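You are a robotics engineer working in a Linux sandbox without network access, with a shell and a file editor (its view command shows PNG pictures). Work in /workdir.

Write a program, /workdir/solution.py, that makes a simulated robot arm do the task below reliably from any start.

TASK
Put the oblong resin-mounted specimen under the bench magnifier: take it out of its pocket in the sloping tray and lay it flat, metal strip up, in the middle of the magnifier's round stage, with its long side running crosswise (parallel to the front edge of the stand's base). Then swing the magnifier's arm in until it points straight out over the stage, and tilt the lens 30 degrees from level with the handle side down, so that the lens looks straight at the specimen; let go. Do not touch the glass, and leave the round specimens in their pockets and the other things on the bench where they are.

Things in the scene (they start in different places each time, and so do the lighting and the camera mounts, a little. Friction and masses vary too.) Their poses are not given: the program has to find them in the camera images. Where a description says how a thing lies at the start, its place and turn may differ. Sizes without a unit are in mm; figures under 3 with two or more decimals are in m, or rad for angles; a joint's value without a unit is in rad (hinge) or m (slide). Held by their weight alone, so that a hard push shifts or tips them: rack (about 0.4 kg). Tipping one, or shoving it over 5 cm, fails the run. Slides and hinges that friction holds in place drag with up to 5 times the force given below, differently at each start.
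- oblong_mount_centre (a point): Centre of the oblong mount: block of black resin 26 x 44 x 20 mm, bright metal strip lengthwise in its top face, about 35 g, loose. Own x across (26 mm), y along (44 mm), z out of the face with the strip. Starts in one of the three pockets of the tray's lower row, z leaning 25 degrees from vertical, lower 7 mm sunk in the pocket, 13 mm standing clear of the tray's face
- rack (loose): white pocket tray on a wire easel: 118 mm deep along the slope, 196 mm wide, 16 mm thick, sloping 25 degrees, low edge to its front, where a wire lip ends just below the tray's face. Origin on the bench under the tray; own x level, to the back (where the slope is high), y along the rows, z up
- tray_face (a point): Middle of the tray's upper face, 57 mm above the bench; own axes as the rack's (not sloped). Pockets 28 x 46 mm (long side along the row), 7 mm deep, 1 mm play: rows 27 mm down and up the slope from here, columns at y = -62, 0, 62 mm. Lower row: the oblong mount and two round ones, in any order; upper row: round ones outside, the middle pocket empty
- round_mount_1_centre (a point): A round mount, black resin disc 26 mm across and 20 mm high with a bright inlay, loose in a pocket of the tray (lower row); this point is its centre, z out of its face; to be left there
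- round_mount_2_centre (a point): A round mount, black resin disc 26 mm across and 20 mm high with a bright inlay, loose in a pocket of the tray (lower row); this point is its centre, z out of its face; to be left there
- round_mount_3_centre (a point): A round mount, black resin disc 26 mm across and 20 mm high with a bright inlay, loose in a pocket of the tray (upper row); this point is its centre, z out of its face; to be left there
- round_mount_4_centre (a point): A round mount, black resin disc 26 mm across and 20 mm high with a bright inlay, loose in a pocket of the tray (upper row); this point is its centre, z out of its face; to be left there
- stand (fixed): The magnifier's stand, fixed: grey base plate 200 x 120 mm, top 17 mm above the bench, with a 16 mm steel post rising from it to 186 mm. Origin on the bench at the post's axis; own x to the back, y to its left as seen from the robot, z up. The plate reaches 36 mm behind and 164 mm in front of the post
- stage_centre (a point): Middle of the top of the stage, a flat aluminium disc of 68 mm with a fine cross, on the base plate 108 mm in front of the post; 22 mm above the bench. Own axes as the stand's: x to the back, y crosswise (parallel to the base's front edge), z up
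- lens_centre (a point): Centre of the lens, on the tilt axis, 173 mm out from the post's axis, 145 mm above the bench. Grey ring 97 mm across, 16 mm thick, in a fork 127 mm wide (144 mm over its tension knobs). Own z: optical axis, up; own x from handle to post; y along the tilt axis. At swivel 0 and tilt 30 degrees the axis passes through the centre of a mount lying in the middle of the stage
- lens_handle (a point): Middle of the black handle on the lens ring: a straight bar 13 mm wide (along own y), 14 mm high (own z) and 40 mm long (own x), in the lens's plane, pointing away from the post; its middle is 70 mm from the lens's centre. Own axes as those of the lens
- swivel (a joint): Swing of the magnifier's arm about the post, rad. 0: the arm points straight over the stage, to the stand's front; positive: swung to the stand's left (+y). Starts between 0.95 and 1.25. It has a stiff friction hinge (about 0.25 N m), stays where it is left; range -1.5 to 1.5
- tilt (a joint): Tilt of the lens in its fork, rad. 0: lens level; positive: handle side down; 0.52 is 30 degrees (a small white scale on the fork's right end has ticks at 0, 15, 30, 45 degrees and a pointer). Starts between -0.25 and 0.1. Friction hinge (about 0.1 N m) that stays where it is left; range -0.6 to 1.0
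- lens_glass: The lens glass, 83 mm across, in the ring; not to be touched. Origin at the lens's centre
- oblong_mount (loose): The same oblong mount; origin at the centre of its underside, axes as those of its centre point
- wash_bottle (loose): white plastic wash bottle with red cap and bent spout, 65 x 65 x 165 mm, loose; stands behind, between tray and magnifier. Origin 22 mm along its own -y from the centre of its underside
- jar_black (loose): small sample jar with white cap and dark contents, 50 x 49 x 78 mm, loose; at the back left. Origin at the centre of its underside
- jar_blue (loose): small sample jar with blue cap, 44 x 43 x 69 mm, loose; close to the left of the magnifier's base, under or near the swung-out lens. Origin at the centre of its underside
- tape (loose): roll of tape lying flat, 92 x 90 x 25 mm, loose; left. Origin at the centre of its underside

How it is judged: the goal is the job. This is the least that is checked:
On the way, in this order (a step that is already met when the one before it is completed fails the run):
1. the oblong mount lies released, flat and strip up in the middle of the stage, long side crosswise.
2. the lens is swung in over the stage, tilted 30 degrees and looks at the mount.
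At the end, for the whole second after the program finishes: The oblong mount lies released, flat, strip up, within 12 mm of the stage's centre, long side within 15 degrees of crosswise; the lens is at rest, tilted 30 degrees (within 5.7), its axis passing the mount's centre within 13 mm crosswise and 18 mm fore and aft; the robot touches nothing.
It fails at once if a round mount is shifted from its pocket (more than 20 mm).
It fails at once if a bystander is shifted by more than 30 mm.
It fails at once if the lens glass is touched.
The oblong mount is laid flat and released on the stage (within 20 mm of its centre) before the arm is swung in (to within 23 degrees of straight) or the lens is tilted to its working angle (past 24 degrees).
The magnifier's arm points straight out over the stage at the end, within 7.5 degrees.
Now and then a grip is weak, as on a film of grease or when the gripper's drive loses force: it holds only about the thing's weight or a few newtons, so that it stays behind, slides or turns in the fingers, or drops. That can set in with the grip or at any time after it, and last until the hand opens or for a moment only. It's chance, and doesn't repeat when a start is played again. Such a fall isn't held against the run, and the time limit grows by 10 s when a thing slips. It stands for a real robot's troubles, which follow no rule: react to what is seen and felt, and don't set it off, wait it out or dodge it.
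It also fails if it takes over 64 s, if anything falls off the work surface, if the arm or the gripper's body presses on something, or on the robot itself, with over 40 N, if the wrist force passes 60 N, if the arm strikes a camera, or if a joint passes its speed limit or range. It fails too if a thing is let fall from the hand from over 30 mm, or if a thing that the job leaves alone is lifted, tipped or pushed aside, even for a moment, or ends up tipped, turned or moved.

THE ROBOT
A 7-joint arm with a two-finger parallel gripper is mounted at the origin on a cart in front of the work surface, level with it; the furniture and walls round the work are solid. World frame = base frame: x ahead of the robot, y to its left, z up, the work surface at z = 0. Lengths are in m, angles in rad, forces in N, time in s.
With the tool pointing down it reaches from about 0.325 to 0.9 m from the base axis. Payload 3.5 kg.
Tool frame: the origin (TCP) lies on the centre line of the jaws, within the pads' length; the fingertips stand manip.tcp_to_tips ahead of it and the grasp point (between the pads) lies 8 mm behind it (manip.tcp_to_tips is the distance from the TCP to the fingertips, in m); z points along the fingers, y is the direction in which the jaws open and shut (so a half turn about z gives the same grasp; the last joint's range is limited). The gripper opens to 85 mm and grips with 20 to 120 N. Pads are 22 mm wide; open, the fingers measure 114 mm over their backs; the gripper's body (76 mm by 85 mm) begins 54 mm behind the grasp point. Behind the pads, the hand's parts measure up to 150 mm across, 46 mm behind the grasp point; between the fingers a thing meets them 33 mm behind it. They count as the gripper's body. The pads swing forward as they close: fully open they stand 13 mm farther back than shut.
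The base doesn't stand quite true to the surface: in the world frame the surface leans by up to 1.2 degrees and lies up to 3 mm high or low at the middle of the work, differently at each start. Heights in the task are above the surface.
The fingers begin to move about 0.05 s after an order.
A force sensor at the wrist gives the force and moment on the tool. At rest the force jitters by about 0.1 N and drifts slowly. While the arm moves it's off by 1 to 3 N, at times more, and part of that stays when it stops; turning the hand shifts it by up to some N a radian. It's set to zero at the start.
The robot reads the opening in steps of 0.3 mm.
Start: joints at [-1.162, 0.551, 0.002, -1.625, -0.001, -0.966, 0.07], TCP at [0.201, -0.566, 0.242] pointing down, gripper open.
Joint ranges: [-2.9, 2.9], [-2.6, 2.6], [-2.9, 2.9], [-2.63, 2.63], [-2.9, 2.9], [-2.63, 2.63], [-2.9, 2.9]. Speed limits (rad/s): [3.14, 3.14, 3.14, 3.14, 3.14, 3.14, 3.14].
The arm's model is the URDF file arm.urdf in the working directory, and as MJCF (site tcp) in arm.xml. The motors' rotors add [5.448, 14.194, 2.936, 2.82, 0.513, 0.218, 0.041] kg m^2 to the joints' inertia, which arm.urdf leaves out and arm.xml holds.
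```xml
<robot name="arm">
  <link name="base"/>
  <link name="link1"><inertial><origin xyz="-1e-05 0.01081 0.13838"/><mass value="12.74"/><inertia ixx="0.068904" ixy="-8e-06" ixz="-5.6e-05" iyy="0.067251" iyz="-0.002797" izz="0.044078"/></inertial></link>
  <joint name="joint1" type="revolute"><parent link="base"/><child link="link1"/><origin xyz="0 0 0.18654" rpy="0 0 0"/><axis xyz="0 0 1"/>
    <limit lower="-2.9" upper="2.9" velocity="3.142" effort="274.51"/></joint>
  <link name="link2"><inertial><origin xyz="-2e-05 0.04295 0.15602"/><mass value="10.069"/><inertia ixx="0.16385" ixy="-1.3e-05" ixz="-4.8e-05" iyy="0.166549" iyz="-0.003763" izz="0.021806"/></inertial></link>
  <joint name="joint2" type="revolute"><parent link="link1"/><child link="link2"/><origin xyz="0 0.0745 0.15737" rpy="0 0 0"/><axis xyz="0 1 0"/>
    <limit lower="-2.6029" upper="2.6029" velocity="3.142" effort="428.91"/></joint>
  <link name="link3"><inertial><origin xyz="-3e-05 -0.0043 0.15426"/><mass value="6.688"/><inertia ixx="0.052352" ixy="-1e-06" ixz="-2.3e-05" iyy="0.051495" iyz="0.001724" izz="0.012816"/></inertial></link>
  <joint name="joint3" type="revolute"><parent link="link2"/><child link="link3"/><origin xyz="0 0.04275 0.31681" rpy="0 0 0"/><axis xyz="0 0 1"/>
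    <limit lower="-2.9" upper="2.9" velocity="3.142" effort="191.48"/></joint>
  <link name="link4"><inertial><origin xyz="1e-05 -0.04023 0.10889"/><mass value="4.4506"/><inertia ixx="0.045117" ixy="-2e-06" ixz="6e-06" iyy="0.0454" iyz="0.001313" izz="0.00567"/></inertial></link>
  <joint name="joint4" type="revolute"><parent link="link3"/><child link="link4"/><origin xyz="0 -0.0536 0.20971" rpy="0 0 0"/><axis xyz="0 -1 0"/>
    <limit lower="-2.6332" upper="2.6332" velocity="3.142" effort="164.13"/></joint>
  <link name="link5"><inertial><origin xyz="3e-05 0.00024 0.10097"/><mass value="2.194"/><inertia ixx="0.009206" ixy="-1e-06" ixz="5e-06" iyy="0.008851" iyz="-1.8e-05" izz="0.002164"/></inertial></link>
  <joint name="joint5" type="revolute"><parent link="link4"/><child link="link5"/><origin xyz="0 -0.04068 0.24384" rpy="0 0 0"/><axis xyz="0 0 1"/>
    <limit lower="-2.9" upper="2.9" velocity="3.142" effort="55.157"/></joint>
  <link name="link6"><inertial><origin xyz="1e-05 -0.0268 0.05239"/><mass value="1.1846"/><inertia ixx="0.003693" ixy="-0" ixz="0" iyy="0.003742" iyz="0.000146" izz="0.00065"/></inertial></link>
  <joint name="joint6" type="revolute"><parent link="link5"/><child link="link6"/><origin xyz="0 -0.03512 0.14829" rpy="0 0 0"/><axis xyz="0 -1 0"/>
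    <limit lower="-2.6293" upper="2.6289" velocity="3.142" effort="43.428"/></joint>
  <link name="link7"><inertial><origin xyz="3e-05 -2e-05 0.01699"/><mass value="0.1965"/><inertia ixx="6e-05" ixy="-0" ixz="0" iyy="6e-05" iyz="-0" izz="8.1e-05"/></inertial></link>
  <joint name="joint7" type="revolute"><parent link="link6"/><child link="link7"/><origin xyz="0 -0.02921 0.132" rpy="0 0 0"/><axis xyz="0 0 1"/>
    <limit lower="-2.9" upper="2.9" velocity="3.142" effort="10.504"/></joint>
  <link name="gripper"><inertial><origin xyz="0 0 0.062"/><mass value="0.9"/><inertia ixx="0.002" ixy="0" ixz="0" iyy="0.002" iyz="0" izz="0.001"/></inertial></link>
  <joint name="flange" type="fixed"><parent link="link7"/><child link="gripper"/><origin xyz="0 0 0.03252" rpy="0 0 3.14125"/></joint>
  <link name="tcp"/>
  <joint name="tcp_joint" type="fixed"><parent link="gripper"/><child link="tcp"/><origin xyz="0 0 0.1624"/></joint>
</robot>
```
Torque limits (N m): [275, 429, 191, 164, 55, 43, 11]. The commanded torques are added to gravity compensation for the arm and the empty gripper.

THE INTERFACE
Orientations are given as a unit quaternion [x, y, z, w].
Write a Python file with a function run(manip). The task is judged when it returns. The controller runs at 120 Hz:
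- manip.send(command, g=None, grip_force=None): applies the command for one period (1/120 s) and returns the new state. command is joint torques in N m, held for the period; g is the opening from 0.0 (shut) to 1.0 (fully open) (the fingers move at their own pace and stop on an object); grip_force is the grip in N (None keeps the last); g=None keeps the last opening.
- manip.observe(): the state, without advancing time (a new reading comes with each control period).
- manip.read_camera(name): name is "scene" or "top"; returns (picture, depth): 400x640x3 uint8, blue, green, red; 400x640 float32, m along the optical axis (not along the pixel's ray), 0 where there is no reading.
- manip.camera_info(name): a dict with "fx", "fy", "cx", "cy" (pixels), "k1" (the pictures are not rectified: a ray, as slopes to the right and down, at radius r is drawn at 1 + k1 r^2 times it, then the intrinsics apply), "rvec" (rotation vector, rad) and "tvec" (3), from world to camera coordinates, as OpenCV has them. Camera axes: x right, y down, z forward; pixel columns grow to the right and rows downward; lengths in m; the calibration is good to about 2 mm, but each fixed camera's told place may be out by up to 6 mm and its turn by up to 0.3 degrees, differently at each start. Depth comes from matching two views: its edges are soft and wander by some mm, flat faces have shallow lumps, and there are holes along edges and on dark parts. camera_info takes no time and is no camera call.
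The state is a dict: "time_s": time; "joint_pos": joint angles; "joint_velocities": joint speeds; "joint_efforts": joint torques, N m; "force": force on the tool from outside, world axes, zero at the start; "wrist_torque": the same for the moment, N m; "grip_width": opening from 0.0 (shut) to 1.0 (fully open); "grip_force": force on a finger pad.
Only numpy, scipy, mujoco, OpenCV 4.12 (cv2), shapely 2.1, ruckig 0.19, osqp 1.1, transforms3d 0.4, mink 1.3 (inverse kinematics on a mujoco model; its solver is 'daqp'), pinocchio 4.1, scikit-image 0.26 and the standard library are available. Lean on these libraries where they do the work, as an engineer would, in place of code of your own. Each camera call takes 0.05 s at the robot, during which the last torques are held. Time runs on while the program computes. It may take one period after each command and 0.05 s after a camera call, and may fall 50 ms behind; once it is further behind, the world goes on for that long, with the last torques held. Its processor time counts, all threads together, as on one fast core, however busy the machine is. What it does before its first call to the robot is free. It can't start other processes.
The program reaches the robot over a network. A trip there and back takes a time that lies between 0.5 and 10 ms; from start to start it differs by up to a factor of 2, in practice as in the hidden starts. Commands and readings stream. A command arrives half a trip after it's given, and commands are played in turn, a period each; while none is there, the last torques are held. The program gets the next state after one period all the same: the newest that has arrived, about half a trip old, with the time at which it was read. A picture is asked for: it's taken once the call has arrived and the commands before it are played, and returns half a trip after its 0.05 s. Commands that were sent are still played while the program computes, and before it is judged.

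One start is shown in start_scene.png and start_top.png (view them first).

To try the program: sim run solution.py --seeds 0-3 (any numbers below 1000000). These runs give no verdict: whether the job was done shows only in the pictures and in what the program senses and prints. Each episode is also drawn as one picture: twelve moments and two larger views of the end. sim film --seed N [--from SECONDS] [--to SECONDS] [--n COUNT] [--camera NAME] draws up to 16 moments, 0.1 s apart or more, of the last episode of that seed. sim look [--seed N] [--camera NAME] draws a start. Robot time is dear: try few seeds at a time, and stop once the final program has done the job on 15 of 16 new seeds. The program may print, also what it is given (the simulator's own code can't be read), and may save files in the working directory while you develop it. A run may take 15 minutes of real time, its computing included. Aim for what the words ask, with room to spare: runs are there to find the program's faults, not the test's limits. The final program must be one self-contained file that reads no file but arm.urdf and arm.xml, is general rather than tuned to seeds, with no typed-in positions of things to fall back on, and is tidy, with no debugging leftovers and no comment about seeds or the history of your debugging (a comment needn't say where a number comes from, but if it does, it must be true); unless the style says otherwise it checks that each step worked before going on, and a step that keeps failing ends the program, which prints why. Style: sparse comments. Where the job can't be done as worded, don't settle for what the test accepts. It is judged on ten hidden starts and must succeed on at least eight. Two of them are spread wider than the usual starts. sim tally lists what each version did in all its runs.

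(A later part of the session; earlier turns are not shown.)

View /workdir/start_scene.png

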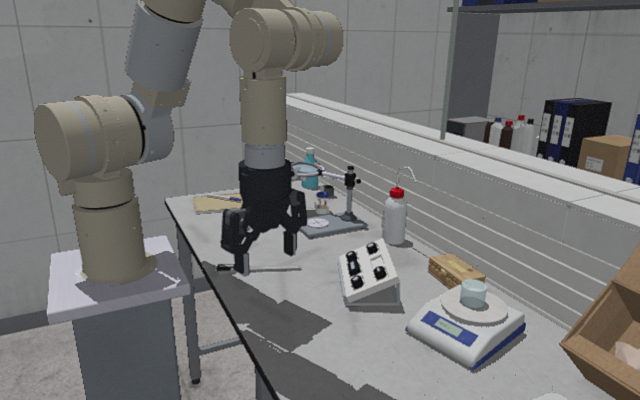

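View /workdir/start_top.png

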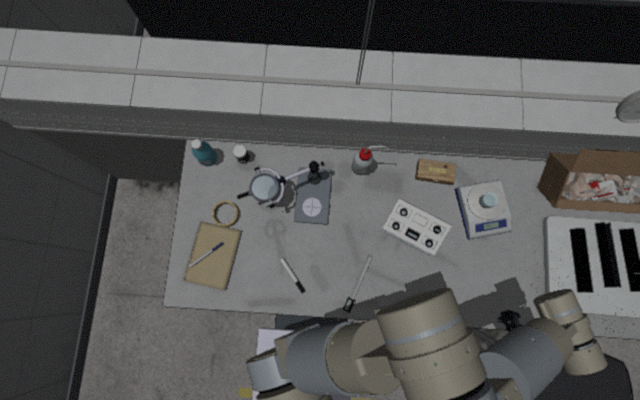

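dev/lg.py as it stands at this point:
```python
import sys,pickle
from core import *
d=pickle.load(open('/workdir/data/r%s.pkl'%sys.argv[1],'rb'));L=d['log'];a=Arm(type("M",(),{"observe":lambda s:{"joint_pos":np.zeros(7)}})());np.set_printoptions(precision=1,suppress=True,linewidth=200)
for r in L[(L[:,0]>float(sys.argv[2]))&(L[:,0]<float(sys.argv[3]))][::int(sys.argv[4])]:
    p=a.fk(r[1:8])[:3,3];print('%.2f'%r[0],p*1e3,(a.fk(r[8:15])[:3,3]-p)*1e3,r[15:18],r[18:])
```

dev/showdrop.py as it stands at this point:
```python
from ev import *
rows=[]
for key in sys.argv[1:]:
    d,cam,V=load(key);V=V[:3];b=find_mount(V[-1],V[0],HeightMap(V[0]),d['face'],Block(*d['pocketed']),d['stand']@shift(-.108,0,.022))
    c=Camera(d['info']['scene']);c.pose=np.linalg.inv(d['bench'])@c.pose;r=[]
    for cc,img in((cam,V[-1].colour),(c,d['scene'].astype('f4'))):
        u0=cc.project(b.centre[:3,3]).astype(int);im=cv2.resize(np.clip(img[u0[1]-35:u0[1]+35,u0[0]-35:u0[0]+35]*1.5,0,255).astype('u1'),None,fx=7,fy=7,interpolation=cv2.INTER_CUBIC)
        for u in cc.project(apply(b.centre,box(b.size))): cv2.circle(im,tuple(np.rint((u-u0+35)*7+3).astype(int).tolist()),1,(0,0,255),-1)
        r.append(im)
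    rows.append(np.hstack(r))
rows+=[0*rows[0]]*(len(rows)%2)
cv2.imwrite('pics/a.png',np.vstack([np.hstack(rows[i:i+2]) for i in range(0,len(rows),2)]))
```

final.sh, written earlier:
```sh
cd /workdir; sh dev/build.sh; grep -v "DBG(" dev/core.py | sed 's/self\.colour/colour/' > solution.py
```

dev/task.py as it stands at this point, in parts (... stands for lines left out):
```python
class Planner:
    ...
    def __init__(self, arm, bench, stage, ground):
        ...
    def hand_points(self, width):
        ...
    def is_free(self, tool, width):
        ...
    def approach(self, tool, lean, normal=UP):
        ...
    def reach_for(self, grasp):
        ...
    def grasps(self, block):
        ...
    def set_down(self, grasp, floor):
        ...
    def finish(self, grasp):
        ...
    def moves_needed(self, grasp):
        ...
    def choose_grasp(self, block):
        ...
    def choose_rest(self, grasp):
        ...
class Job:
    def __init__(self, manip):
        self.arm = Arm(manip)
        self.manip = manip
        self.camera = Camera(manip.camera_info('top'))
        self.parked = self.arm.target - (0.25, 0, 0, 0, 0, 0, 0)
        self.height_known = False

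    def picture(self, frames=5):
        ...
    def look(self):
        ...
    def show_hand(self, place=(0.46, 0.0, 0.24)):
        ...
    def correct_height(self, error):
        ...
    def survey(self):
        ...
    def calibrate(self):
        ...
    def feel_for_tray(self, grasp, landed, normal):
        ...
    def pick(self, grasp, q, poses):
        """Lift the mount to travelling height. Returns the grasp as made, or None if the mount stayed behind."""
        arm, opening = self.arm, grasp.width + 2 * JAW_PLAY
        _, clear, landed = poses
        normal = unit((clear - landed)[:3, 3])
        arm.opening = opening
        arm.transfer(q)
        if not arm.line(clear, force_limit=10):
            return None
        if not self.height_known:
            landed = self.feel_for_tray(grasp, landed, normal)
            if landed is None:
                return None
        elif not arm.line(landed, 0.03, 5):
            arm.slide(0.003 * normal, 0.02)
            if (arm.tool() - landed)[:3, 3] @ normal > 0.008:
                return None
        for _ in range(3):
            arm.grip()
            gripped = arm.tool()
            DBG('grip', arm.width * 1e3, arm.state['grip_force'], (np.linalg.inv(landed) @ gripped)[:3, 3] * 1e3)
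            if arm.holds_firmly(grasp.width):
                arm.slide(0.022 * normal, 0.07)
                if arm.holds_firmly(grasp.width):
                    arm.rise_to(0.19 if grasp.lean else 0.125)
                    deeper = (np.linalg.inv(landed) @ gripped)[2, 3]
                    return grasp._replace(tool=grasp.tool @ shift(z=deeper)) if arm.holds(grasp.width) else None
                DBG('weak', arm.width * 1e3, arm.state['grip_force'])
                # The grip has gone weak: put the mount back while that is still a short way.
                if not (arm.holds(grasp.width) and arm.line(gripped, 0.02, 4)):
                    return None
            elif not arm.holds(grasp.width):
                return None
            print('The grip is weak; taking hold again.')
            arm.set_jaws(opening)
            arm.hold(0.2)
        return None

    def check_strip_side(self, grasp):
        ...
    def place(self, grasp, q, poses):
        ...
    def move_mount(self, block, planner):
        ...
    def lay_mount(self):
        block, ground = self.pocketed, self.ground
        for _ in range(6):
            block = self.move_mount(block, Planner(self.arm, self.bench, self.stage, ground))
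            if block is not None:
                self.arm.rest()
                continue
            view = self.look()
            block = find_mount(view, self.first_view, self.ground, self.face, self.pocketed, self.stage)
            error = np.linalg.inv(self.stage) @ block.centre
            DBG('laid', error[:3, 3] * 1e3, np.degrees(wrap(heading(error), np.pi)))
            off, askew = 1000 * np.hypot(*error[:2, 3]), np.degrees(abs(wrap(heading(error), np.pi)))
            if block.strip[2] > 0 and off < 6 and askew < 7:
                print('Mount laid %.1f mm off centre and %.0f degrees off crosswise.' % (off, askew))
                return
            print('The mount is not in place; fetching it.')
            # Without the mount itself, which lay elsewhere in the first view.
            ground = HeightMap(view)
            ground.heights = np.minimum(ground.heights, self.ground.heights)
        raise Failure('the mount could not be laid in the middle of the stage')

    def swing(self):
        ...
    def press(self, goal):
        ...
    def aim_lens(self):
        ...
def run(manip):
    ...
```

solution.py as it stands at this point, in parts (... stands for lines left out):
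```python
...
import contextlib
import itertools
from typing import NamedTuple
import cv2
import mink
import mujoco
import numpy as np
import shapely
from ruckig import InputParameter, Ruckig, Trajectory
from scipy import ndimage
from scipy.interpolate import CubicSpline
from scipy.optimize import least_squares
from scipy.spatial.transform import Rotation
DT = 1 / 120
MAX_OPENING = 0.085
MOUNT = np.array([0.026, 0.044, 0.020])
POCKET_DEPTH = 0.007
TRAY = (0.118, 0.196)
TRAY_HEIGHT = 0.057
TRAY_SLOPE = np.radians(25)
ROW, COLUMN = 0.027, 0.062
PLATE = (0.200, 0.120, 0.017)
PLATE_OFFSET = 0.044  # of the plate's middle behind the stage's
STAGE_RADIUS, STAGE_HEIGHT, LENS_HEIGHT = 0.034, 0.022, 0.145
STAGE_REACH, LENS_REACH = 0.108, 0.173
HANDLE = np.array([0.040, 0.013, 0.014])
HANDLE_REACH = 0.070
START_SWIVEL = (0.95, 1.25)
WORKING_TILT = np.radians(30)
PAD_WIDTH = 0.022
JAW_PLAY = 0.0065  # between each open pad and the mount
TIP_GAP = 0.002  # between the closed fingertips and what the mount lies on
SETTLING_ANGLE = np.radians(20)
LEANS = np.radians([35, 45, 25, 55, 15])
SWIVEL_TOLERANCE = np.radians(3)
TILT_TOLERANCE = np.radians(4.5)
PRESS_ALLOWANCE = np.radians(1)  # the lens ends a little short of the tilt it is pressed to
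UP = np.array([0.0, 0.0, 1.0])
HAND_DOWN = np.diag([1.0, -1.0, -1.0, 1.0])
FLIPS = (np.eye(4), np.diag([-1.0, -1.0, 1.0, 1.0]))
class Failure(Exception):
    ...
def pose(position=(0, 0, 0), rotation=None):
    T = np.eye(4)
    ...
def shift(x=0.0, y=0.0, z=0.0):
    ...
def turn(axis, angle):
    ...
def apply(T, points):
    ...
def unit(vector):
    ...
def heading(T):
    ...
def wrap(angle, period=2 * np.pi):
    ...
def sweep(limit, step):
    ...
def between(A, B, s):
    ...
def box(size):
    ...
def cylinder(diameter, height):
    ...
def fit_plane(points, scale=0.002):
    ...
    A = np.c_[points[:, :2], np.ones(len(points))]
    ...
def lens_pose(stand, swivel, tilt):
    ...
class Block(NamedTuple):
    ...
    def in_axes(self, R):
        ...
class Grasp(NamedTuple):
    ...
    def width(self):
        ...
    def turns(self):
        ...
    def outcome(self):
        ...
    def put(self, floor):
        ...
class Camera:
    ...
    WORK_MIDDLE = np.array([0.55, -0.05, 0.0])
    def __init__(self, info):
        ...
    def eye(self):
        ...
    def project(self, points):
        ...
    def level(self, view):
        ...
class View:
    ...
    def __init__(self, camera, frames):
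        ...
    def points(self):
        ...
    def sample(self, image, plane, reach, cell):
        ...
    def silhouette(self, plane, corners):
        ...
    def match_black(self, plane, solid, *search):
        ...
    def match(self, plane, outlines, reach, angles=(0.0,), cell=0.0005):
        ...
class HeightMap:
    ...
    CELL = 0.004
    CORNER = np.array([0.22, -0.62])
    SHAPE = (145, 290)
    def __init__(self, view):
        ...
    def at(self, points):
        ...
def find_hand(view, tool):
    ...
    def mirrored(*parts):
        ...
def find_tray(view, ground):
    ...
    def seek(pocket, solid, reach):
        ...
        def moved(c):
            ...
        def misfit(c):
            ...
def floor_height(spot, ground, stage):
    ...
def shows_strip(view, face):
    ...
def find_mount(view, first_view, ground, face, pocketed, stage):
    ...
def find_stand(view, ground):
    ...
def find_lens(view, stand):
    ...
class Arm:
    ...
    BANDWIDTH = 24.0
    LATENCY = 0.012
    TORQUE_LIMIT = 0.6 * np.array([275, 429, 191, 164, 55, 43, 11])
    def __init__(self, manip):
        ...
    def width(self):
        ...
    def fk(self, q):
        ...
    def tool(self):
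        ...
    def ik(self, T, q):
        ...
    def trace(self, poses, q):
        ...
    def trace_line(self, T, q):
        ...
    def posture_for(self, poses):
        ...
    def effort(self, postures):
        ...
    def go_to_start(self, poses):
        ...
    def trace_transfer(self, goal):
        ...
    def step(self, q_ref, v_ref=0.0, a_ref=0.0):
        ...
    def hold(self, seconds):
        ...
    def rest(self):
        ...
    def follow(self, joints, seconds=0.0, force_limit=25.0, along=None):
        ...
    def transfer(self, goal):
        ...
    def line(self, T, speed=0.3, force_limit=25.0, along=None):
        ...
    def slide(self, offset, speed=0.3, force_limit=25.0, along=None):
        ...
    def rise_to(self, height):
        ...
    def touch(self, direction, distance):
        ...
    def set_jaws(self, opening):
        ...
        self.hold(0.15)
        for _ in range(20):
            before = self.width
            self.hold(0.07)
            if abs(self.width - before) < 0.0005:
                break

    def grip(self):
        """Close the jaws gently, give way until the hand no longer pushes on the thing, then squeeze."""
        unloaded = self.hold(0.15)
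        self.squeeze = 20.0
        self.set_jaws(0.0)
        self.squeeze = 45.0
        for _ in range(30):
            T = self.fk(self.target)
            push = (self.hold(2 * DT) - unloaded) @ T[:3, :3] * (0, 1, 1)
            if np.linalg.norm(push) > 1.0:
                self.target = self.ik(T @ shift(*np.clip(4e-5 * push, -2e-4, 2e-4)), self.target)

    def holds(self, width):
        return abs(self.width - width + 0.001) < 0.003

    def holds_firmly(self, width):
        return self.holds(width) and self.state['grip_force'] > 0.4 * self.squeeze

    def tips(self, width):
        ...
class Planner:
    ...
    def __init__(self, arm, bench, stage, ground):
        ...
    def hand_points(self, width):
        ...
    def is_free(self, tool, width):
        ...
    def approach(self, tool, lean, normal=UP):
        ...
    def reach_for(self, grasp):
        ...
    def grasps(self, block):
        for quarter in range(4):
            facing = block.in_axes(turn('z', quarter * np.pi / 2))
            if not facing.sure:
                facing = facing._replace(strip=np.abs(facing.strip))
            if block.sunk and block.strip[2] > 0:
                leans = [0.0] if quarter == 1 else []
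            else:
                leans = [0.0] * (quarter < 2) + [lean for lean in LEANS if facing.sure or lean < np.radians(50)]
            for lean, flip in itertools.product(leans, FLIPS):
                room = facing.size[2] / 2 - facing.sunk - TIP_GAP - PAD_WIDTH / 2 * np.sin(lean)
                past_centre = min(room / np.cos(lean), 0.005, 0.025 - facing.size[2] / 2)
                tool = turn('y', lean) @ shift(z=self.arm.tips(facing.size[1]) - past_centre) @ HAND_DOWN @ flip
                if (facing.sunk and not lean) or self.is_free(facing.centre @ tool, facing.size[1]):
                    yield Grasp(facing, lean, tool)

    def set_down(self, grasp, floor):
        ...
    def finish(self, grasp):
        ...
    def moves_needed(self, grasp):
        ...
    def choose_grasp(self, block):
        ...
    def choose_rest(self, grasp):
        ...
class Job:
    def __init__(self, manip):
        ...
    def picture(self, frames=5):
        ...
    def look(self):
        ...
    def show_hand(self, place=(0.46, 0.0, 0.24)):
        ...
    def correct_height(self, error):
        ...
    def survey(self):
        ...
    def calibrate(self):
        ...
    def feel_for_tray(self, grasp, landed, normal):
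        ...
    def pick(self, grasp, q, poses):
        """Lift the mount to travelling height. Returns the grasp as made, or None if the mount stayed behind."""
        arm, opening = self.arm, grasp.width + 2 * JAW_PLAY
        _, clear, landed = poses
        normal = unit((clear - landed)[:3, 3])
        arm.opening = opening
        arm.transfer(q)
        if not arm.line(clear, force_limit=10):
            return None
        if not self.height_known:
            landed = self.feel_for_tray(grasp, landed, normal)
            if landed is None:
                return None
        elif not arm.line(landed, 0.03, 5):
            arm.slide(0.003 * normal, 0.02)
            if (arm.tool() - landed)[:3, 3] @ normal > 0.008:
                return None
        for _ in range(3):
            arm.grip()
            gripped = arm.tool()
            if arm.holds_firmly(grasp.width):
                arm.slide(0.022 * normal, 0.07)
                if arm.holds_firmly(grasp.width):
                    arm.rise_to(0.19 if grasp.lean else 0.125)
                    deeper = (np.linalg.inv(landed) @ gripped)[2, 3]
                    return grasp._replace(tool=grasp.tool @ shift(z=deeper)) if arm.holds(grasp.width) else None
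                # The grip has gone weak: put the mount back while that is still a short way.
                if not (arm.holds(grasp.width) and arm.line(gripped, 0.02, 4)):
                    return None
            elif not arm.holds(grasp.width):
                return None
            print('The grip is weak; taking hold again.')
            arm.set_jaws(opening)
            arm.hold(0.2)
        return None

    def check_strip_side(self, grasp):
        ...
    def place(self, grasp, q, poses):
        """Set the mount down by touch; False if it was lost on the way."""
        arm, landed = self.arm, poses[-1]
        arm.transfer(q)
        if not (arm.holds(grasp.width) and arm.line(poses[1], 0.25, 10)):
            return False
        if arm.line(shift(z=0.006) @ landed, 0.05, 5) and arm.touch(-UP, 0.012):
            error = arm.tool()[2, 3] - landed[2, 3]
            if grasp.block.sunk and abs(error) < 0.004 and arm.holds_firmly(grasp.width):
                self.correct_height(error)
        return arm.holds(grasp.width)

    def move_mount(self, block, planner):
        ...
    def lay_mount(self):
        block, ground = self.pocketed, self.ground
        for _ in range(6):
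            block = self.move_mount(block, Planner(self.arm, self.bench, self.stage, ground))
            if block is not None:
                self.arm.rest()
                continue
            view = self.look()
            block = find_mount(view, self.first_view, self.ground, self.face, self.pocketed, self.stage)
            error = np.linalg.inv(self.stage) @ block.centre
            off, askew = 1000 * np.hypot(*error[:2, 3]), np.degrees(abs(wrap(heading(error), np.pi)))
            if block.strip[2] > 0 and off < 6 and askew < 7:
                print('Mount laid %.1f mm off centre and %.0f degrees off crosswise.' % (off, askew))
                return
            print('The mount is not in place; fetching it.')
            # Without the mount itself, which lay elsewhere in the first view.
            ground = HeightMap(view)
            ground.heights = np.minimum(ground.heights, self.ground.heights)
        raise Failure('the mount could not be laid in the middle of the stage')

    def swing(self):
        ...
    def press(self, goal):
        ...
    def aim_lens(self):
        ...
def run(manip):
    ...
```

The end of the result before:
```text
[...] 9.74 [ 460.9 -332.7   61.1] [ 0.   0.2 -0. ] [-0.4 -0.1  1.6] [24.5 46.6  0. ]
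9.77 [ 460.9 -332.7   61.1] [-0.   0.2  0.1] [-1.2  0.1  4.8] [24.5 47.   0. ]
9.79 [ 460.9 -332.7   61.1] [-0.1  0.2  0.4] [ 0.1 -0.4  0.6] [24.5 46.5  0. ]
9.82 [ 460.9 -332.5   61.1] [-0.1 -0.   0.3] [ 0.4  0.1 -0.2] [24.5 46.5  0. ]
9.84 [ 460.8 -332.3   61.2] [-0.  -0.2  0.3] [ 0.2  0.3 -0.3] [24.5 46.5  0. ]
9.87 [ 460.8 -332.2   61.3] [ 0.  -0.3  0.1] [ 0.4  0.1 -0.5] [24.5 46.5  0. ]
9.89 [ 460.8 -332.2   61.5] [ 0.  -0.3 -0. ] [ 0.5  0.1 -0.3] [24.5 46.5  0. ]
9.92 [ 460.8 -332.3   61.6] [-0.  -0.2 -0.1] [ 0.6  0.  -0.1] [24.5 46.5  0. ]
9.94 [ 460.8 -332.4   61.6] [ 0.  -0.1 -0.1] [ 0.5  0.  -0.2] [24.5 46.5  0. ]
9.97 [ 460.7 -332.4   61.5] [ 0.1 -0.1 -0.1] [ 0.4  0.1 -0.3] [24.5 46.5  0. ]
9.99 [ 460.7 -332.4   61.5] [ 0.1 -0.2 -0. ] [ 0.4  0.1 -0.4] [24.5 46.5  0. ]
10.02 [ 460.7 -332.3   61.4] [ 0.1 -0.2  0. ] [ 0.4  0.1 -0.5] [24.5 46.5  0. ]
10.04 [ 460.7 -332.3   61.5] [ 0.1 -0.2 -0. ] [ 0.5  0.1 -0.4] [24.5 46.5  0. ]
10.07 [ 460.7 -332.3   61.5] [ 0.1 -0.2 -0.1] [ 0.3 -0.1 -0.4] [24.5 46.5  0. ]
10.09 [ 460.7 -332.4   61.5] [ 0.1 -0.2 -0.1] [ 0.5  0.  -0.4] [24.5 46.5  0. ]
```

```bash
cd /workdir; cat > dev/edge.py <<'E'

_place=Job.place; _D=[]
def _pl(self,grasp,q,poses):
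    if not _D:
        _D.append(1); off=self.stage[:3,:3]@np.array(OFFSETS[int(abs(self.camera.info['tvec'][0])*1e5)%len(OFFSETS)])
        poses=[shift(*off)@T for T in poses]; q=self.arm.ik(poses[0],q); grasp=grasp._replace(block=grasp.block._replace(sunk=0.))
    return _place(self,grasp,q,poses)
Job.place=_pl
Job.aim_lens=lambda s:None
E
cat > dev/edge.sh <<'E'
cd /workdir; (cat dev/full.py; echo "OFFSETS=[$1]"; cat dev/edge.py) > dev/fe.py; sim run dev/fe.py --seeds 20 | tee log1.txt | grep -E "seed 20:|peaks|laid|grasp|grip|touch|Stop"; K=$(grep key log1.txt | awk '{print $2}'); python - $K <<'F'
import pickle,sys,numpy as np,os
L=pickle.load(open('data/r%s.pkl'%sys.argv[1],'rb'))['log'];f=np.linalg.norm(L[:,15:18],axis=1)*(L[:,0]>17);t=L[f.argmax(),0];print(t,f.max(),flush=True)
os.system('python dev/lg.py %s %f %f 3'%(sys.argv[1],t-.25,t+.15))
F
E
sh dev/edge.sh "(-.015,-.038,0)"; sh dev/edge.sh "(-.04,-.022,0)"
```

```text
seed 20: ran (33.96 s, 0.61 s of it while the program computed)
  peaks (forces smoothed over 0.04 s; joint_speed as a share of its limit): {'wrist_N': 57.21, 'joint_speed': 0.47}
    4.0 grasp [44.0, 26.0, 20.0] [0.0, 0.0, 1.0] 0.0 [-0.97, 0.41, 0.38, -2.21, 0.26, -0.15, 0.84]
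    8.9 tray touch 0.55
    10.2 grip 24.52 46.49 [-0.16, 0.06, -0.75]
    15.1 place touch 1.34 24.52 47.04
    18.4 laid [-14.87, -40.83, 5.0] -2.55
    18.4 grasp [26.0, 44.0, 20.0] [0.0, 0.0, 1.0] 0.0 [0.14, 0.56, 0.02, -1.85, -0.04, -0.72, 0.16]
    23.3 grip 43.0 45.65 [0.13, -1.88, -3.2]
    32.1 laid [-0.44, 1.19, 10.0] 2.45
    Mount laid 1.3 mm off centre and 2 degrees off crosswise.
22.9667 76.0823525707266
22.73 [547.   33.9  29.7] [-0.1 -0.1  0. ] [-2.8  6.9 18.6] [51.3  9.9  0. ]
22.75 [547.1  35.5  30.3] [-0.2 -1.7 -0.5] [-10.   17.9  28.1] [47.8 14.2  0. ]
22.77 [547.   36.6  30.7] [-0.1 -2.8 -1. ] [-5.   7.6 12.8] [45.5 21.3  0. ]
22.80 [547.   36.6  30.6] [-0.1 -2.8 -0.8] [-5.1 10.9 34.6] [45.5 31.9  0. ]
22.82 [547.1  36.5  30.5] [-0.1 -2.6 -0.8] [-9.3 18.5 39. ] [45.5 32.   0. ]
22.85 [547.   36.4  30.5] [-0.1 -2.6 -0.8] [-12.2  27.2  61. ] [45.2 50.7  0. ]
22.88 [547.   36.6  30.7] [-0.1 -2.5 -0.7] [-9.5 21.4 41.5] [44.9 45.7  0. ]
22.90 [547.   36.6  30.6] [-0.1 -2.2 -0.3] [-9.9 19.9 50.5] [44.9 50.7  0. ]
22.93 [547.   36.6  30.6] [-0.1 -2.  -0.1] [-9.8 21.6 49.6] [44.9 50.   0. ]
22.95 [547.   36.6  30.6] [-0.1 -1.5  0.3] [-9.9 24.  48.6] [44.9 49.1  0. ]
22.98 [547.4  35.8  30.9] [-0.5 -0.5  0.2] [-11.3  26.5  49.2] [43.  50.8  0. ]
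23.00 [547.3  35.8  30.9] [-0.5 -0.1  0.6] [-7.3 22.3 46.1] [43.  53.7  0. ]
23.02 [547.4  35.9  31. ] [-0.5 -0.   0.7] [-7.  18.1 37.8] [43.  50.9  0. ]
23.05 [547.3  35.9  31. ] [-0.5  0.3  1.1] [-4.8 15.8 33.3] [43.  49.8  0. ]
23.07 [547.3  36.   31.1] [-0.5  0.5  1.2] [-3.6 13.9 22.3] [43.  46.5  0. ]
23.10 [547.3  36.   31.2] [-0.4  0.9  1.5] [-2.  12.3 14.1] [43.  44.5  0. ]
seed 20: ran (33.43 s, 0.51 s of it while the program computed)
  peaks (forces smoothed over 0.04 s; joint_speed as a share of its limit): {'wrist_N': 5.56, 'joint_speed': 0.47}
    3.9 grasp [44.0, 26.0, 20.0] [0.0, 0.0, 1.0] 0.0 [-0.97, 0.41, 0.38, -2.21, 0.26, -0.15, 0.84]
    8.8 tray touch 0.54
    10.1 grip 24.52 46.51 [-0.16, 0.05, -0.64]
    15.1 place touch 0.89 24.52 47.17
    18.4 laid [-42.56, -19.25, 5.0] 3.45
    18.4 grasp [26.0, 44.0, 20.0] [0.0, 0.0, 1.0] 0.0 [0.19, 0.53, 0.0, -1.92, -0.03, -0.69, 0.09]
    23.5 grip 43.0 47.05 [0.56, -0.03, -1.04]
    28.3 place touch -0.79 43.0 47.54
    31.6 laid [0.88, 0.99, 10.0] 1.45
    Mount laid 1.3 mm off centre and 1 degrees off crosswise.
22.975 8.682023601220186
22.73 [518.   53.6  29.2] [-0. -0.  0.] [-0.7 -0.9 -0.1] [57.  0.  0.]
22.76 [518.   53.7  29.2] [-0.1 -0.  -0. ] [-0.4 -1.  -0.2] [54.5  0.   0. ]
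22.78 [518.   53.7  29.2] [-0. -0. -0.] [-0.3 -0.9 -0.2] [51.3  0.   0. ]
22.81 [518.   53.6  29.2] [-0. -0.  0.] [-0.4 -0.9 -0.2] [47.5  0.   0. ]
22.83 [517.9  53.7  29.2] [-0. -0.  0.] [-0.4 -0.1  0.7] [44.   2.4  0. ]
22.86 [517.9  53.6  29.3] [-0.  0. -0.] [-1.2 -0.8  1.5] [43.3 24.6  0. ]
22.88 [517.9  53.6  29.3] [ 0.   0.  -0.1] [-0.9 -0.8  1.5] [43.3 24.5  0. ]
22.91 [517.9  53.6  29.2] [ 0.  0. -0.] [-1.  -0.8  2.1] [43.3 24.6  0. ]
22.93 [517.9  53.6  29.2] [ 0.  0. -0.] [-1.1 -0.7  2.7] [43.3 24.7  0. ]
22.96 [517.9  53.6  29.2] [ 0.  0. -0.] [-1.1 -0.6  2.7] [43.3 24.7  0. ]
22.98 [517.9  53.6  29.3] [ 0.   0.1 -0.1] [-2.  -0.8  3.1] [43.  47.4  0. ]
23.01 [517.9  53.6  29.3] [0.  0.1 0.1] [-1.4 -0.8  3.4] [43.  47.4  0. ]
23.03 [517.9  53.6  29.3] [0.  0.1 0.3] [-1.6 -0.8  4.5] [43.  47.5  0. ]
23.06 [517.9  53.6  29.3] [0.  0.1 0.7] [-1.5 -0.8  4. ] [43.  47.5  0. ]
23.08 [517.9  53.6  29.4] [0.  0.1 0.8] [-1.2 -1.1  1.1] [43.  47.3  0. ]
23.11 [518.   53.6  29.5] [-0.1  0.   0.7] [-0.5 -1.1 -0.7] [43.  47.1  0. ]
```

```bash
cd /workdir; python - <<'E'
s=open('dev/motion.py').read()
i=s.index("    def grip(self)");j=s.index("    def holds(")
s=s[:i]+'''    def grip(self):
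        """Close the jaws gently, then firmly, giving way all the while to whatever pushes back on the hand."""
        unloaded = self.hold(0.15)
        self.opening = 0.0
        for self.squeeze in (20.0, 45.0):
            for _ in range(26):
                T = self.fk(self.target)
                push = (self.hold(2 * DT) - unloaded) @ T[:3, :3] * (0, 1, 1)
                if np.linalg.norm(push) > 1.0:
                    self.target = self.ik(T @ shift(*np.clip(3e-5 * push, -6e-4, 6e-4)), self.target)

'''.replace("        for self.squeeze in (20.0, 45.0):\n","        for squeeze in (20.0, 45.0):\n            self.squeeze = squeeze\n")+s[j:]
open('dev/motion.py','w').write(s)
s=open('dev/task.py').read()
a="                room = facing.size[2] / 2 - facing.sunk - TIP_GAP - PAD_WIDTH"
assert a in s
s=s.replace(a,"                # Out of its pocket the mount may lie across a step, such as the stage's edge.\n                gap = TIP_GAP if facing.sunk else 0.004 if lean else 0.008\n                room = facing.size[2] / 2 - facing.sunk - gap - PAD_WIDTH")
s=s.replace("@ landed, 0.05, 5)","@ landed, 0.035, 5)").replace("arm.line(landed, 0.03, 5)","arm.line(landed, 0.025, 5)")
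open('dev/task.py','w').write(s)
E
sed -i "s/closed fingertips and what the mount lies on/closed fingertips and the tray's face/" dev/head.py; sh dev/final.sh; sh dev/edge.sh "(-.015,-.038,0)" | head -12
cat solution.py dev/drop.py > dev/finaldrop.py; sim run dev/finaldrop.py --seeds 24-26 | grep -v -E "drawn|printed:"
```

```text
seed 20: ran (47.53 s, 0.68 s of it while the program computed)
  peaks (forces smoothed over 0.04 s; joint_speed as a share of its limit): {'wrist_N': 5.59, 'joint_speed': 0.47}
    3.9 grasp [44.0, 26.0, 20.0] [0.0, 0.0, 1.0] 0.0 [-0.97, 0.41, 0.38, -2.21, 0.26, -0.15, 0.84]
    8.9 tray touch 0.57
    10.3 grip 24.52 49.9 [-0.05, -0.0, -0.37]
    15.3 place touch 1.68 24.52 50.91
    18.5 laid [-14.95, -40.85, 5.0] -2.55
    18.5 grasp [26.0, 44.0, 20.0] [0.0, 0.0, 1.0] 0.0 [0.14, 0.56, 0.02, -1.85, -0.04, -0.72, 0.16]
    23.9 grip 44.59 44.05 [0.06, 0.2, -0.94]
    28.8 place touch -0.13 44.59 44.19
    32.1 laid [-0.03, 1.53, 10.0] 7.45
    32.1 grasp [26.0, 44.0, 20.0] [0.0, 0.0, 1.0] 0.0 [0.2, 0.58, 0.02, -1.81, -0.04, -0.75, 0.06]
seed 24: ran (63.35 s, 0.58 s of it while the program computed)
  peaks (forces smoothed over 0.04 s; joint_speed as a share of its limit): {'wrist_N': 11.98, 'joint_speed': 0.47}
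    drop at 12.526601954477329
    The mount is not in place; fetching it.
    Mount laid 1.8 mm off centre and 0 degrees off crosswise.
    Lens at swivel 0.2 and tilt 27.5 degrees.
seed 25: ran (58.34 s, 0.84 s of it while the program computed)
  peaks (forces smoothed over 0.04 s; joint_speed as a share of its limit): {'wrist_N': 17.51, 'joint_speed': 0.47}
    drop at 12.346149877539547
    The mount is not in place; fetching it.
    The mount is not in place; fetching it.
    The mount is not in place; fetching it.
    The mount is not in place; fetching it.
    The mount is not in place; fetching it.
    The mount is not in place; fetching it.
    Stopped: the mount could not be laid in the middle of the stage
seed 26: stopped at 64.00 s: out of time (64.0 s, 0.64 s of it while the program computed)
  peaks (forces smoothed over 0.04 s; joint_speed as a share of its limit): {'wrist_N': 10.63, 'joint_speed': 0.48}
    drop at 13.054753690123283
    The mount is not in place; fetching it.
    The mount is not in place; fetching it.
    Mount laid 0.6 mm off centre and 2 degrees off crosswise.
3 run
Traceback (most recent call last):
  File "<stdin>", line 2, in <module>
BrokenPipeError: [Errno 32] Broken pipe
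Exception ignored on flushing sys.stdout:
BrokenPipeError: [Errno 32] Broken pipe
```

```bash
cd /workdir; sim film --seed 25 --from 14 --to 30 --n 8 --camera top; cat dev/fulldrop.py > dev/fd2.py; echo "Job.aim_lens=lambda s:None" >> dev/fd2.py; sed -i 's/for _ in range(6):/for _ in range(3):/' dev/fd2.py; sim run dev/fd2.py --seeds 25-26 | tee log1.txt | grep -vE "tray|stand|ridge"; python dev/showdrop.py $(grep key log1.txt | awk '{print $2}')
```

View /workdir/pics/a.png

```text
picture: /workdir/pics/part_0_25.png
seed 25: ran (48.38 s, 0.61 s of it while the program computed)
  peaks (forces smoothed over 0.04 s; joint_speed as a share of its limit): {'wrist_N': 4.38, 'joint_speed': 0.48}
  printed:
    1.5 lens 1.05 [-10.59, 1.18] -0.0
    4.0 hand [-5.41, -1.51, -0.85] 0.45
    4.0 grasp [44.0, 26.0, 20.0] [0.0, 0.0, 1.0] 0.0 [-0.54, 0.47, 0.19, -2.1, 0.14, -0.17, 1.15]
    10.4 grip 24.52 50.23 [-0.04, 0.09, -0.4]
    11.7 to True [509.3, 43.47, 32.0] 89.88 [0.16, 0.59, 0.01, -1.94, -0.02, -0.64, 1.76]
    drop at 12.429449877539547
    13.0 release 3.5 [515.48, 44.73, 135.27]
    16.1 cands [0.33, 20.0, 0.0, -1.0] [0.42, 26.0, 0.0, 0.0]
    16.1 mount [401.9, 63.92, 13.0] -12.0
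    16.1 laid [-107.44, 20.22, -9.0] -11.88
    The mount is not in place; fetching it.
    16.1 grasp [20.0, 44.0, 26.0] [1.0, 0.0, 0.0] 35.0 [-0.02, 0.65, 0.21, -1.75, 0.09, -1.34, 0.34]
    21.2 grip 42.68 47.09 [0.71, -0.05, -0.91]
    24.4 strip side [-1.0, 0.0, 0.0]
    24.8 to False [416.0, -60.0, 13.0] -135.0 [-1.07, 0.3, 0.7, -2.4, 0.93, -0.45, 1.11]
    29.4 place touch -0.71 42.68 47.56
    29.4 release 42.68 [419.46, -60.71, 19.87]
    31.4 grasp [20.0, 44.0, 26.0] [1.0, 0.0, 0.0] 35.0 [0.34, 0.71, -0.19, -1.81, -0.24, -1.16, -0.47]
    36.5 grip 42.68 48.16 [0.46, 0.2, -0.61]
    38.1 to True [509.3, 43.47, 32.0] -0.12 [0.49, 0.49, -0.29, -2.33, 0.09, 0.24, 0.18]
    42.8 place touch 0.2 42.68 48.33
    42.8 release 42.68 [516.67, 45.26, 40.94]
    46.5 cands [0.72, 20.0, 0.0, 1.0] [0.36, 26.0, 0.0, 0.0]
    46.5 mount [511.37, 43.53, 32.0] 2.0
    46.5 laid [2.08, 0.07, 10.0] 2.12
    Mount laid 2.1 mm off centre and 2 degrees off crosswise.
    key 0.00632
seed 26: ran (50.94 s, 0.63 s of it while the program computed)
  peaks (forces smoothed over 0.04 s; joint_speed as a share of its limit): {'wrist_N': 4.24, 'joint_speed': 0.48}
  printed:
    1.5 lens 1.02 [-1.41, 1.02] -2.0
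    4.0 hand [-5.94, 3.74, -0.82] 0.41
    4.0 grasp [44.0, 26.0, 20.0] [0.0, 0.0, 1.0] 0.0 [-0.12, 0.65, -0.25, -1.93, -0.11, -0.17, -1.07]
    10.9 grip 24.52 46.27 [-0.41, 0.76, -1.04]
    12.2 to True [604.12, 32.71, 32.0] 96.43 [0.08, 0.69, 0.06, -1.7, -0.06, -0.76, -1.51]
    drop at 13.071353690123281
    13.9 release 0.0 [610.3, 29.37, 135.23]
    17.0 cands [0.43, 20.0, 0.0, -1.0] [0.52, 26.0, 0.0, 0.0]
    17.0 mount [537.28, -1.31, 13.0] -82.0
    17.0 laid [-70.23, -26.31, -9.0] -88.43
    The mount is not in place; fetching it.
    17.0 grasp [44.0, 20.0, 26.0] [0.0, 1.0, 0.0] 0.0 [0.05, 0.56, 0.03, -1.86, -0.03, -0.73, -0.04]
    22.3 grip 19.11 49.52 [0.26, 0.03, -0.43]
    23.7 to False [500.0, -60.0, 13.0] -165.0 [-0.04, 0.58, 0.0, -1.96, -0.01, -0.6, 2.85]
    28.9 place touch -0.41 19.11 49.98
    28.9 release 19.11 [506.18, -63.62, 16.62]
    30.3 grasp [20.0, 44.0, 26.0] [1.0, 0.0, 0.0] 15.0 [-0.36, 0.5, 0.24, -1.86, 0.15, -0.9, 1.06]
    35.6 grip 42.68 52.06 [0.03, -0.13, -0.73]
    38.9 strip side [1.0, 0.0, 0.0]
    39.2 to True [604.12, 32.71, 32.0] 6.43 [-0.01, 0.59, 0.17, -2.45, 0.1, 0.85, -0.13]
    45.5 place touch 1.89 42.68 52.45
    45.5 release 42.68 [611.63, 29.22, 37.08]
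    49.1 cands [0.81, 20.0, 0.0, 1.0] [0.55, 26.0, 0.0, 0.0] [0.45, 44.0, 0.0, 0.0]
    49.1 mount [604.92, 32.56, 32.0] 7.0
    49.1 laid [0.77, -0.24, 10.0] 0.57
    Mount laid 0.8 mm off centre and 1 degrees off crosswise.
    key -0.04984
seed 25 drawn, picture: /workdir/pics/film_71_25.png
seed 26 drawn, picture: /workdir/pics/film_71_26.png
2 run
```

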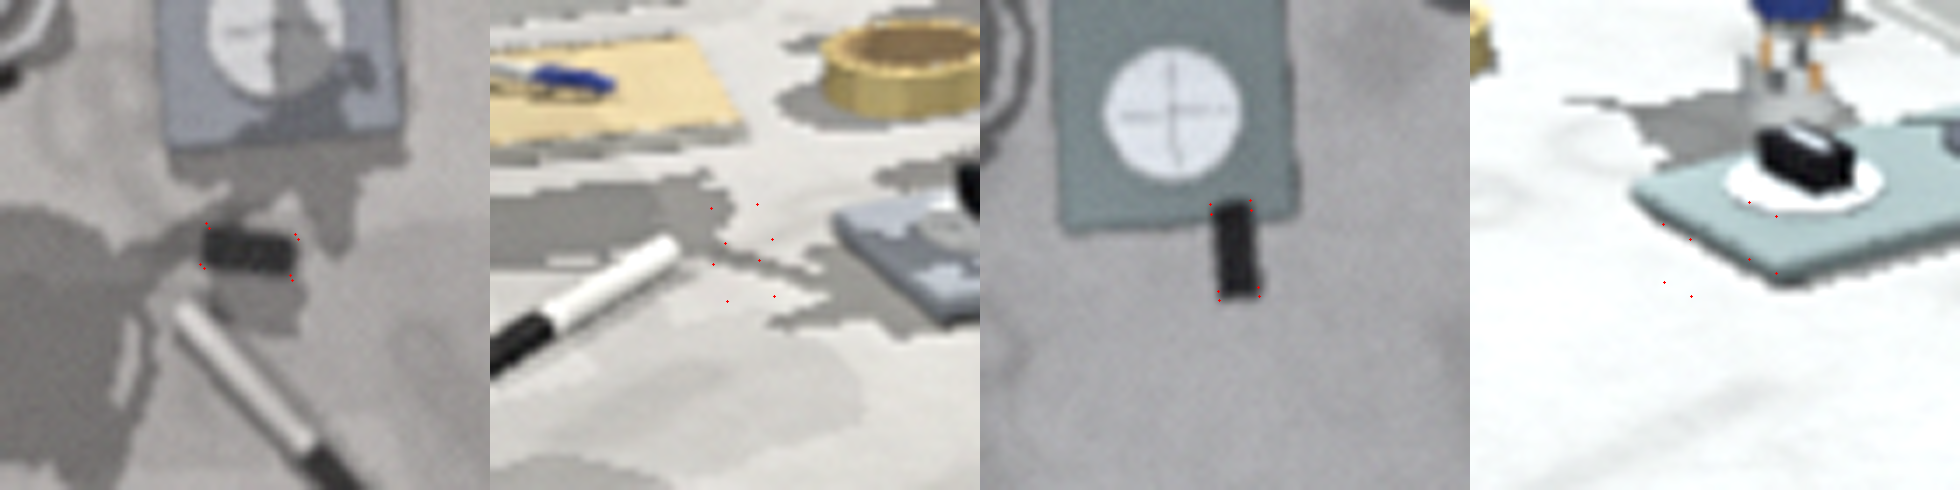

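View /workdir/pics/part_0_25.png

```bash
cd /workdir; f=$(ls pics/film_*_25.png | head -1); echo $f; cp $f pics/b.png
```

View /workdir/pics/b.png

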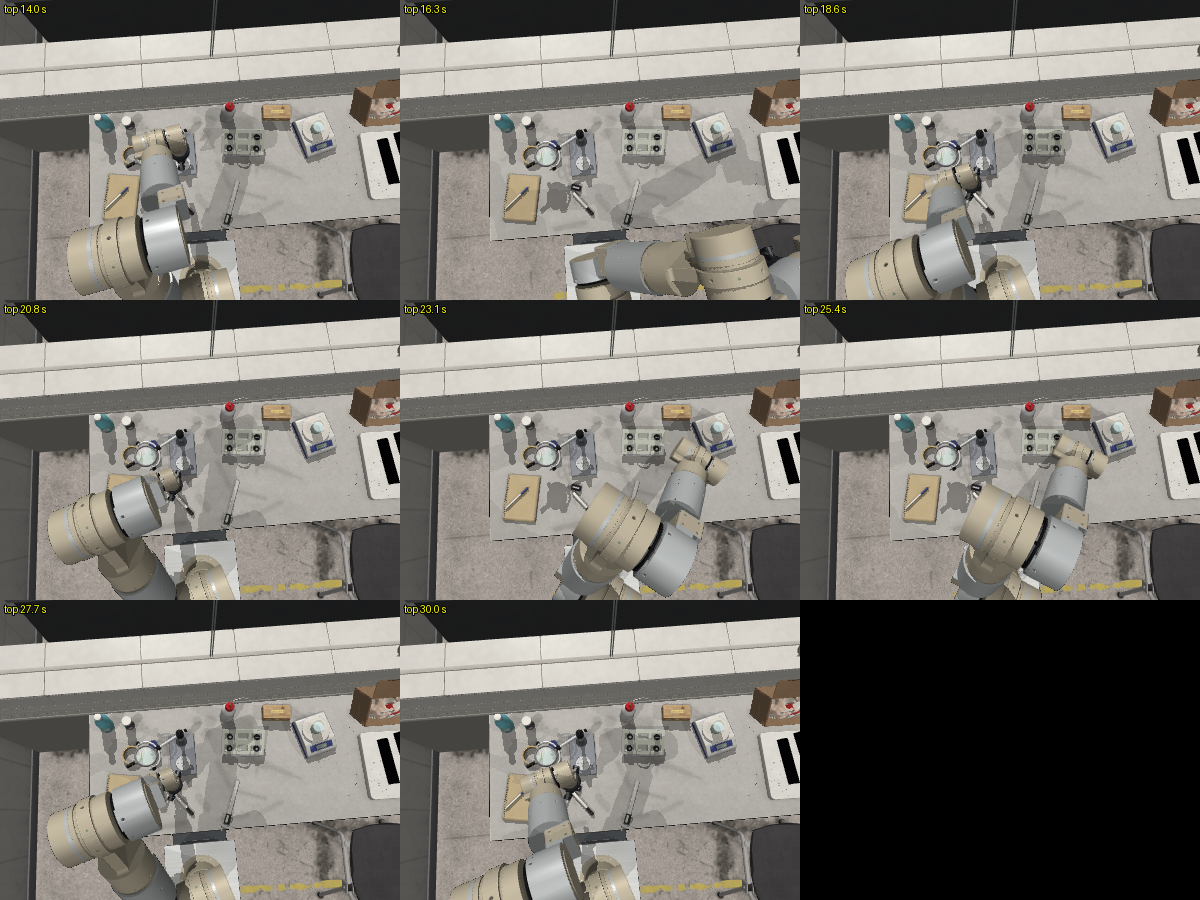

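```text
pics/film_69_25.png
```

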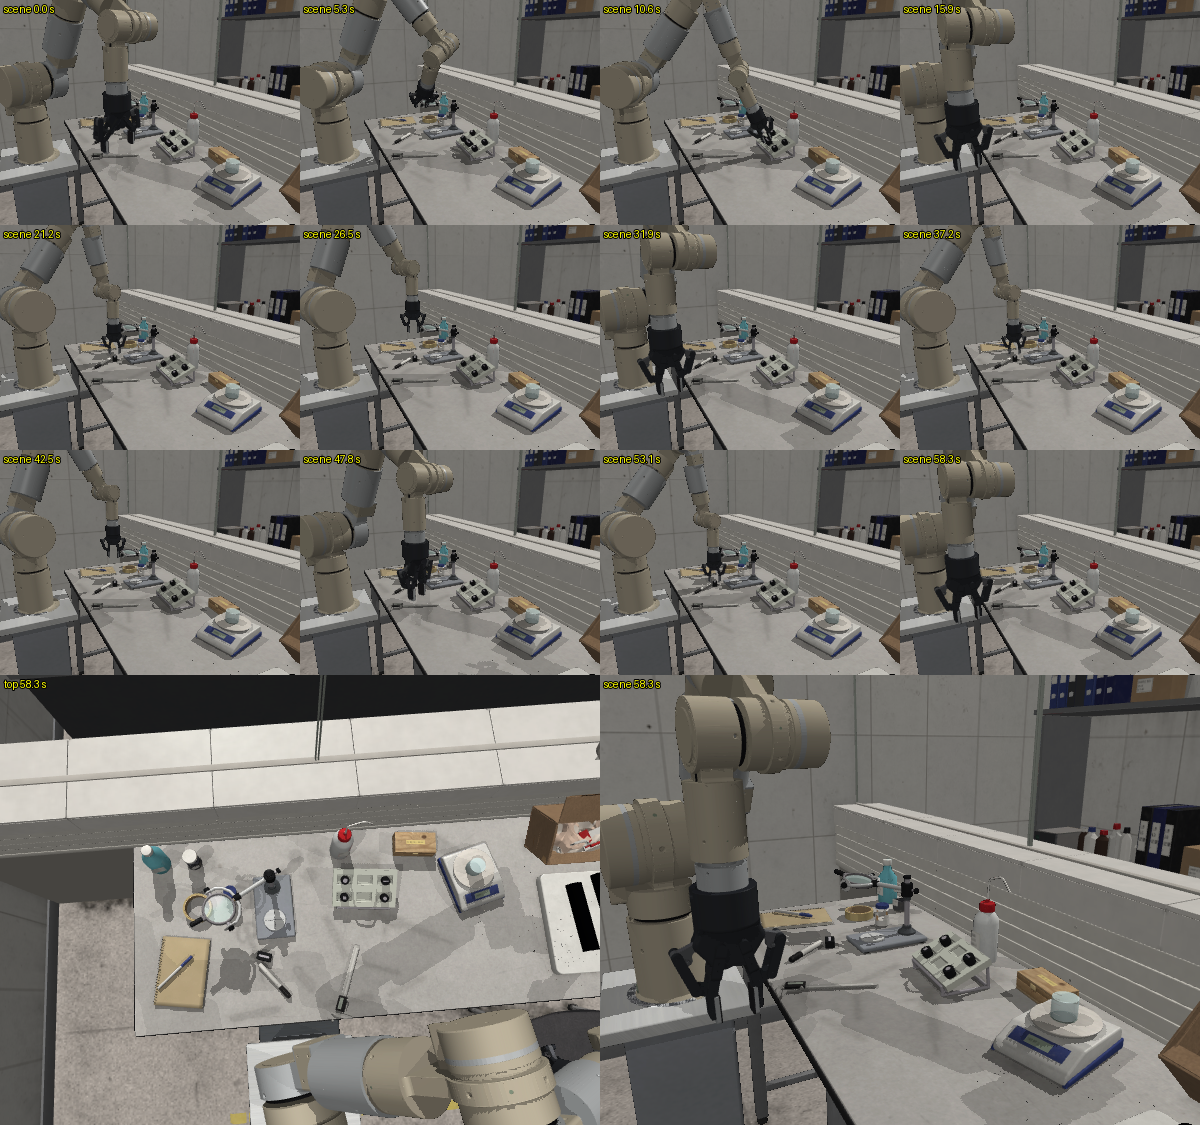

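```bash
cd /workdir; python - <<'E'
s=open('dev/task.py').read()
def r(a,b):
    global s
    assert a in s,a; s=s.replace(a,b)
r("""            arm.slide(0.003 * normal, 0.02)
            if (arm.tool() - landed)[:3, 3] @ normal > 0.008:
                return None
""","""            if (arm.tool() - landed)[:3, 3] @ normal > 0.004:
                fingertips = [(0, side * (opening / 2 + 0.004), arm.tips(opening)) for side in (1, -1)]
                self.bumps.extend(apply(np.linalg.inv(self.bench) @ arm.tool(), fingertips))
                return None
            arm.slide(0.003 * normal, 0.02)
""")
r("        self.height_known = False\n","        self.height_known = False\n        self.bumps = []  # where the fingers met something that the camera had not shown\n")
r("""self.ground.heights)
        raise Failure('the mount could not""","""self.ground.heights)
            for x, y, z in self.bumps:
                ground.heights[np.linalg.norm(ground.xy - (x, y), axis=2) < 0.007] = z + 0.005
        raise Failure('the mount could not""")
open('dev/task.py','w').write(s)
E
sh dev/final.sh; sed -i 's/--seeds 20/--seeds $2/; s/^os.system.*//' dev/edge.sh; sh dev/edge.sh "(-.127,.035,-.02)" 25
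```

```text
  peaks (forces smoothed over 0.04 s; joint_speed as a share of its limit): {'wrist_N': 20.59, 'joint_speed': 0.48}
    3.9 grasp [44.0, 26.0, 20.0] [0.0, 0.0, 1.0] 0.0 [-0.54, 0.47, 0.19, -2.1, 0.14, -0.17, 1.15]
    9.0 tray touch 0.32
    10.3 grip 24.52 49.21 [-0.04, 0.08, -0.33]
    17.5 laid [-123.16, 29.01, -12.0] 1.12
    17.5 grasp [26.0, 44.0, 20.0] [0.0, 0.0, 1.0] 0.0 [0.32, 0.4, -0.03, -2.2, 0.02, -0.57, 0.25]
    25.5 laid [-122.85, 28.81, -12.0] 1.12
    25.5 grasp [44.0, 26.0, 20.0] [0.0, 0.0, 1.0] 0.0 [0.32, 0.4, -0.03, -2.2, 0.02, -0.57, -1.32]
    33.3 laid [-123.46, 29.29, -12.0] 1.12
    33.3 grasp [44.0, 26.0, 20.0] [0.0, 0.0, 1.0] 55.0 [1.11, 0.94, -0.48, -1.92, -0.37, -1.06, -0.61]
    41.8 laid [-123.13, 29.05, -12.0] 1.12
    Stopped: the mount lies where the hand cannot get at it
29.5667 17.174012534501912
```

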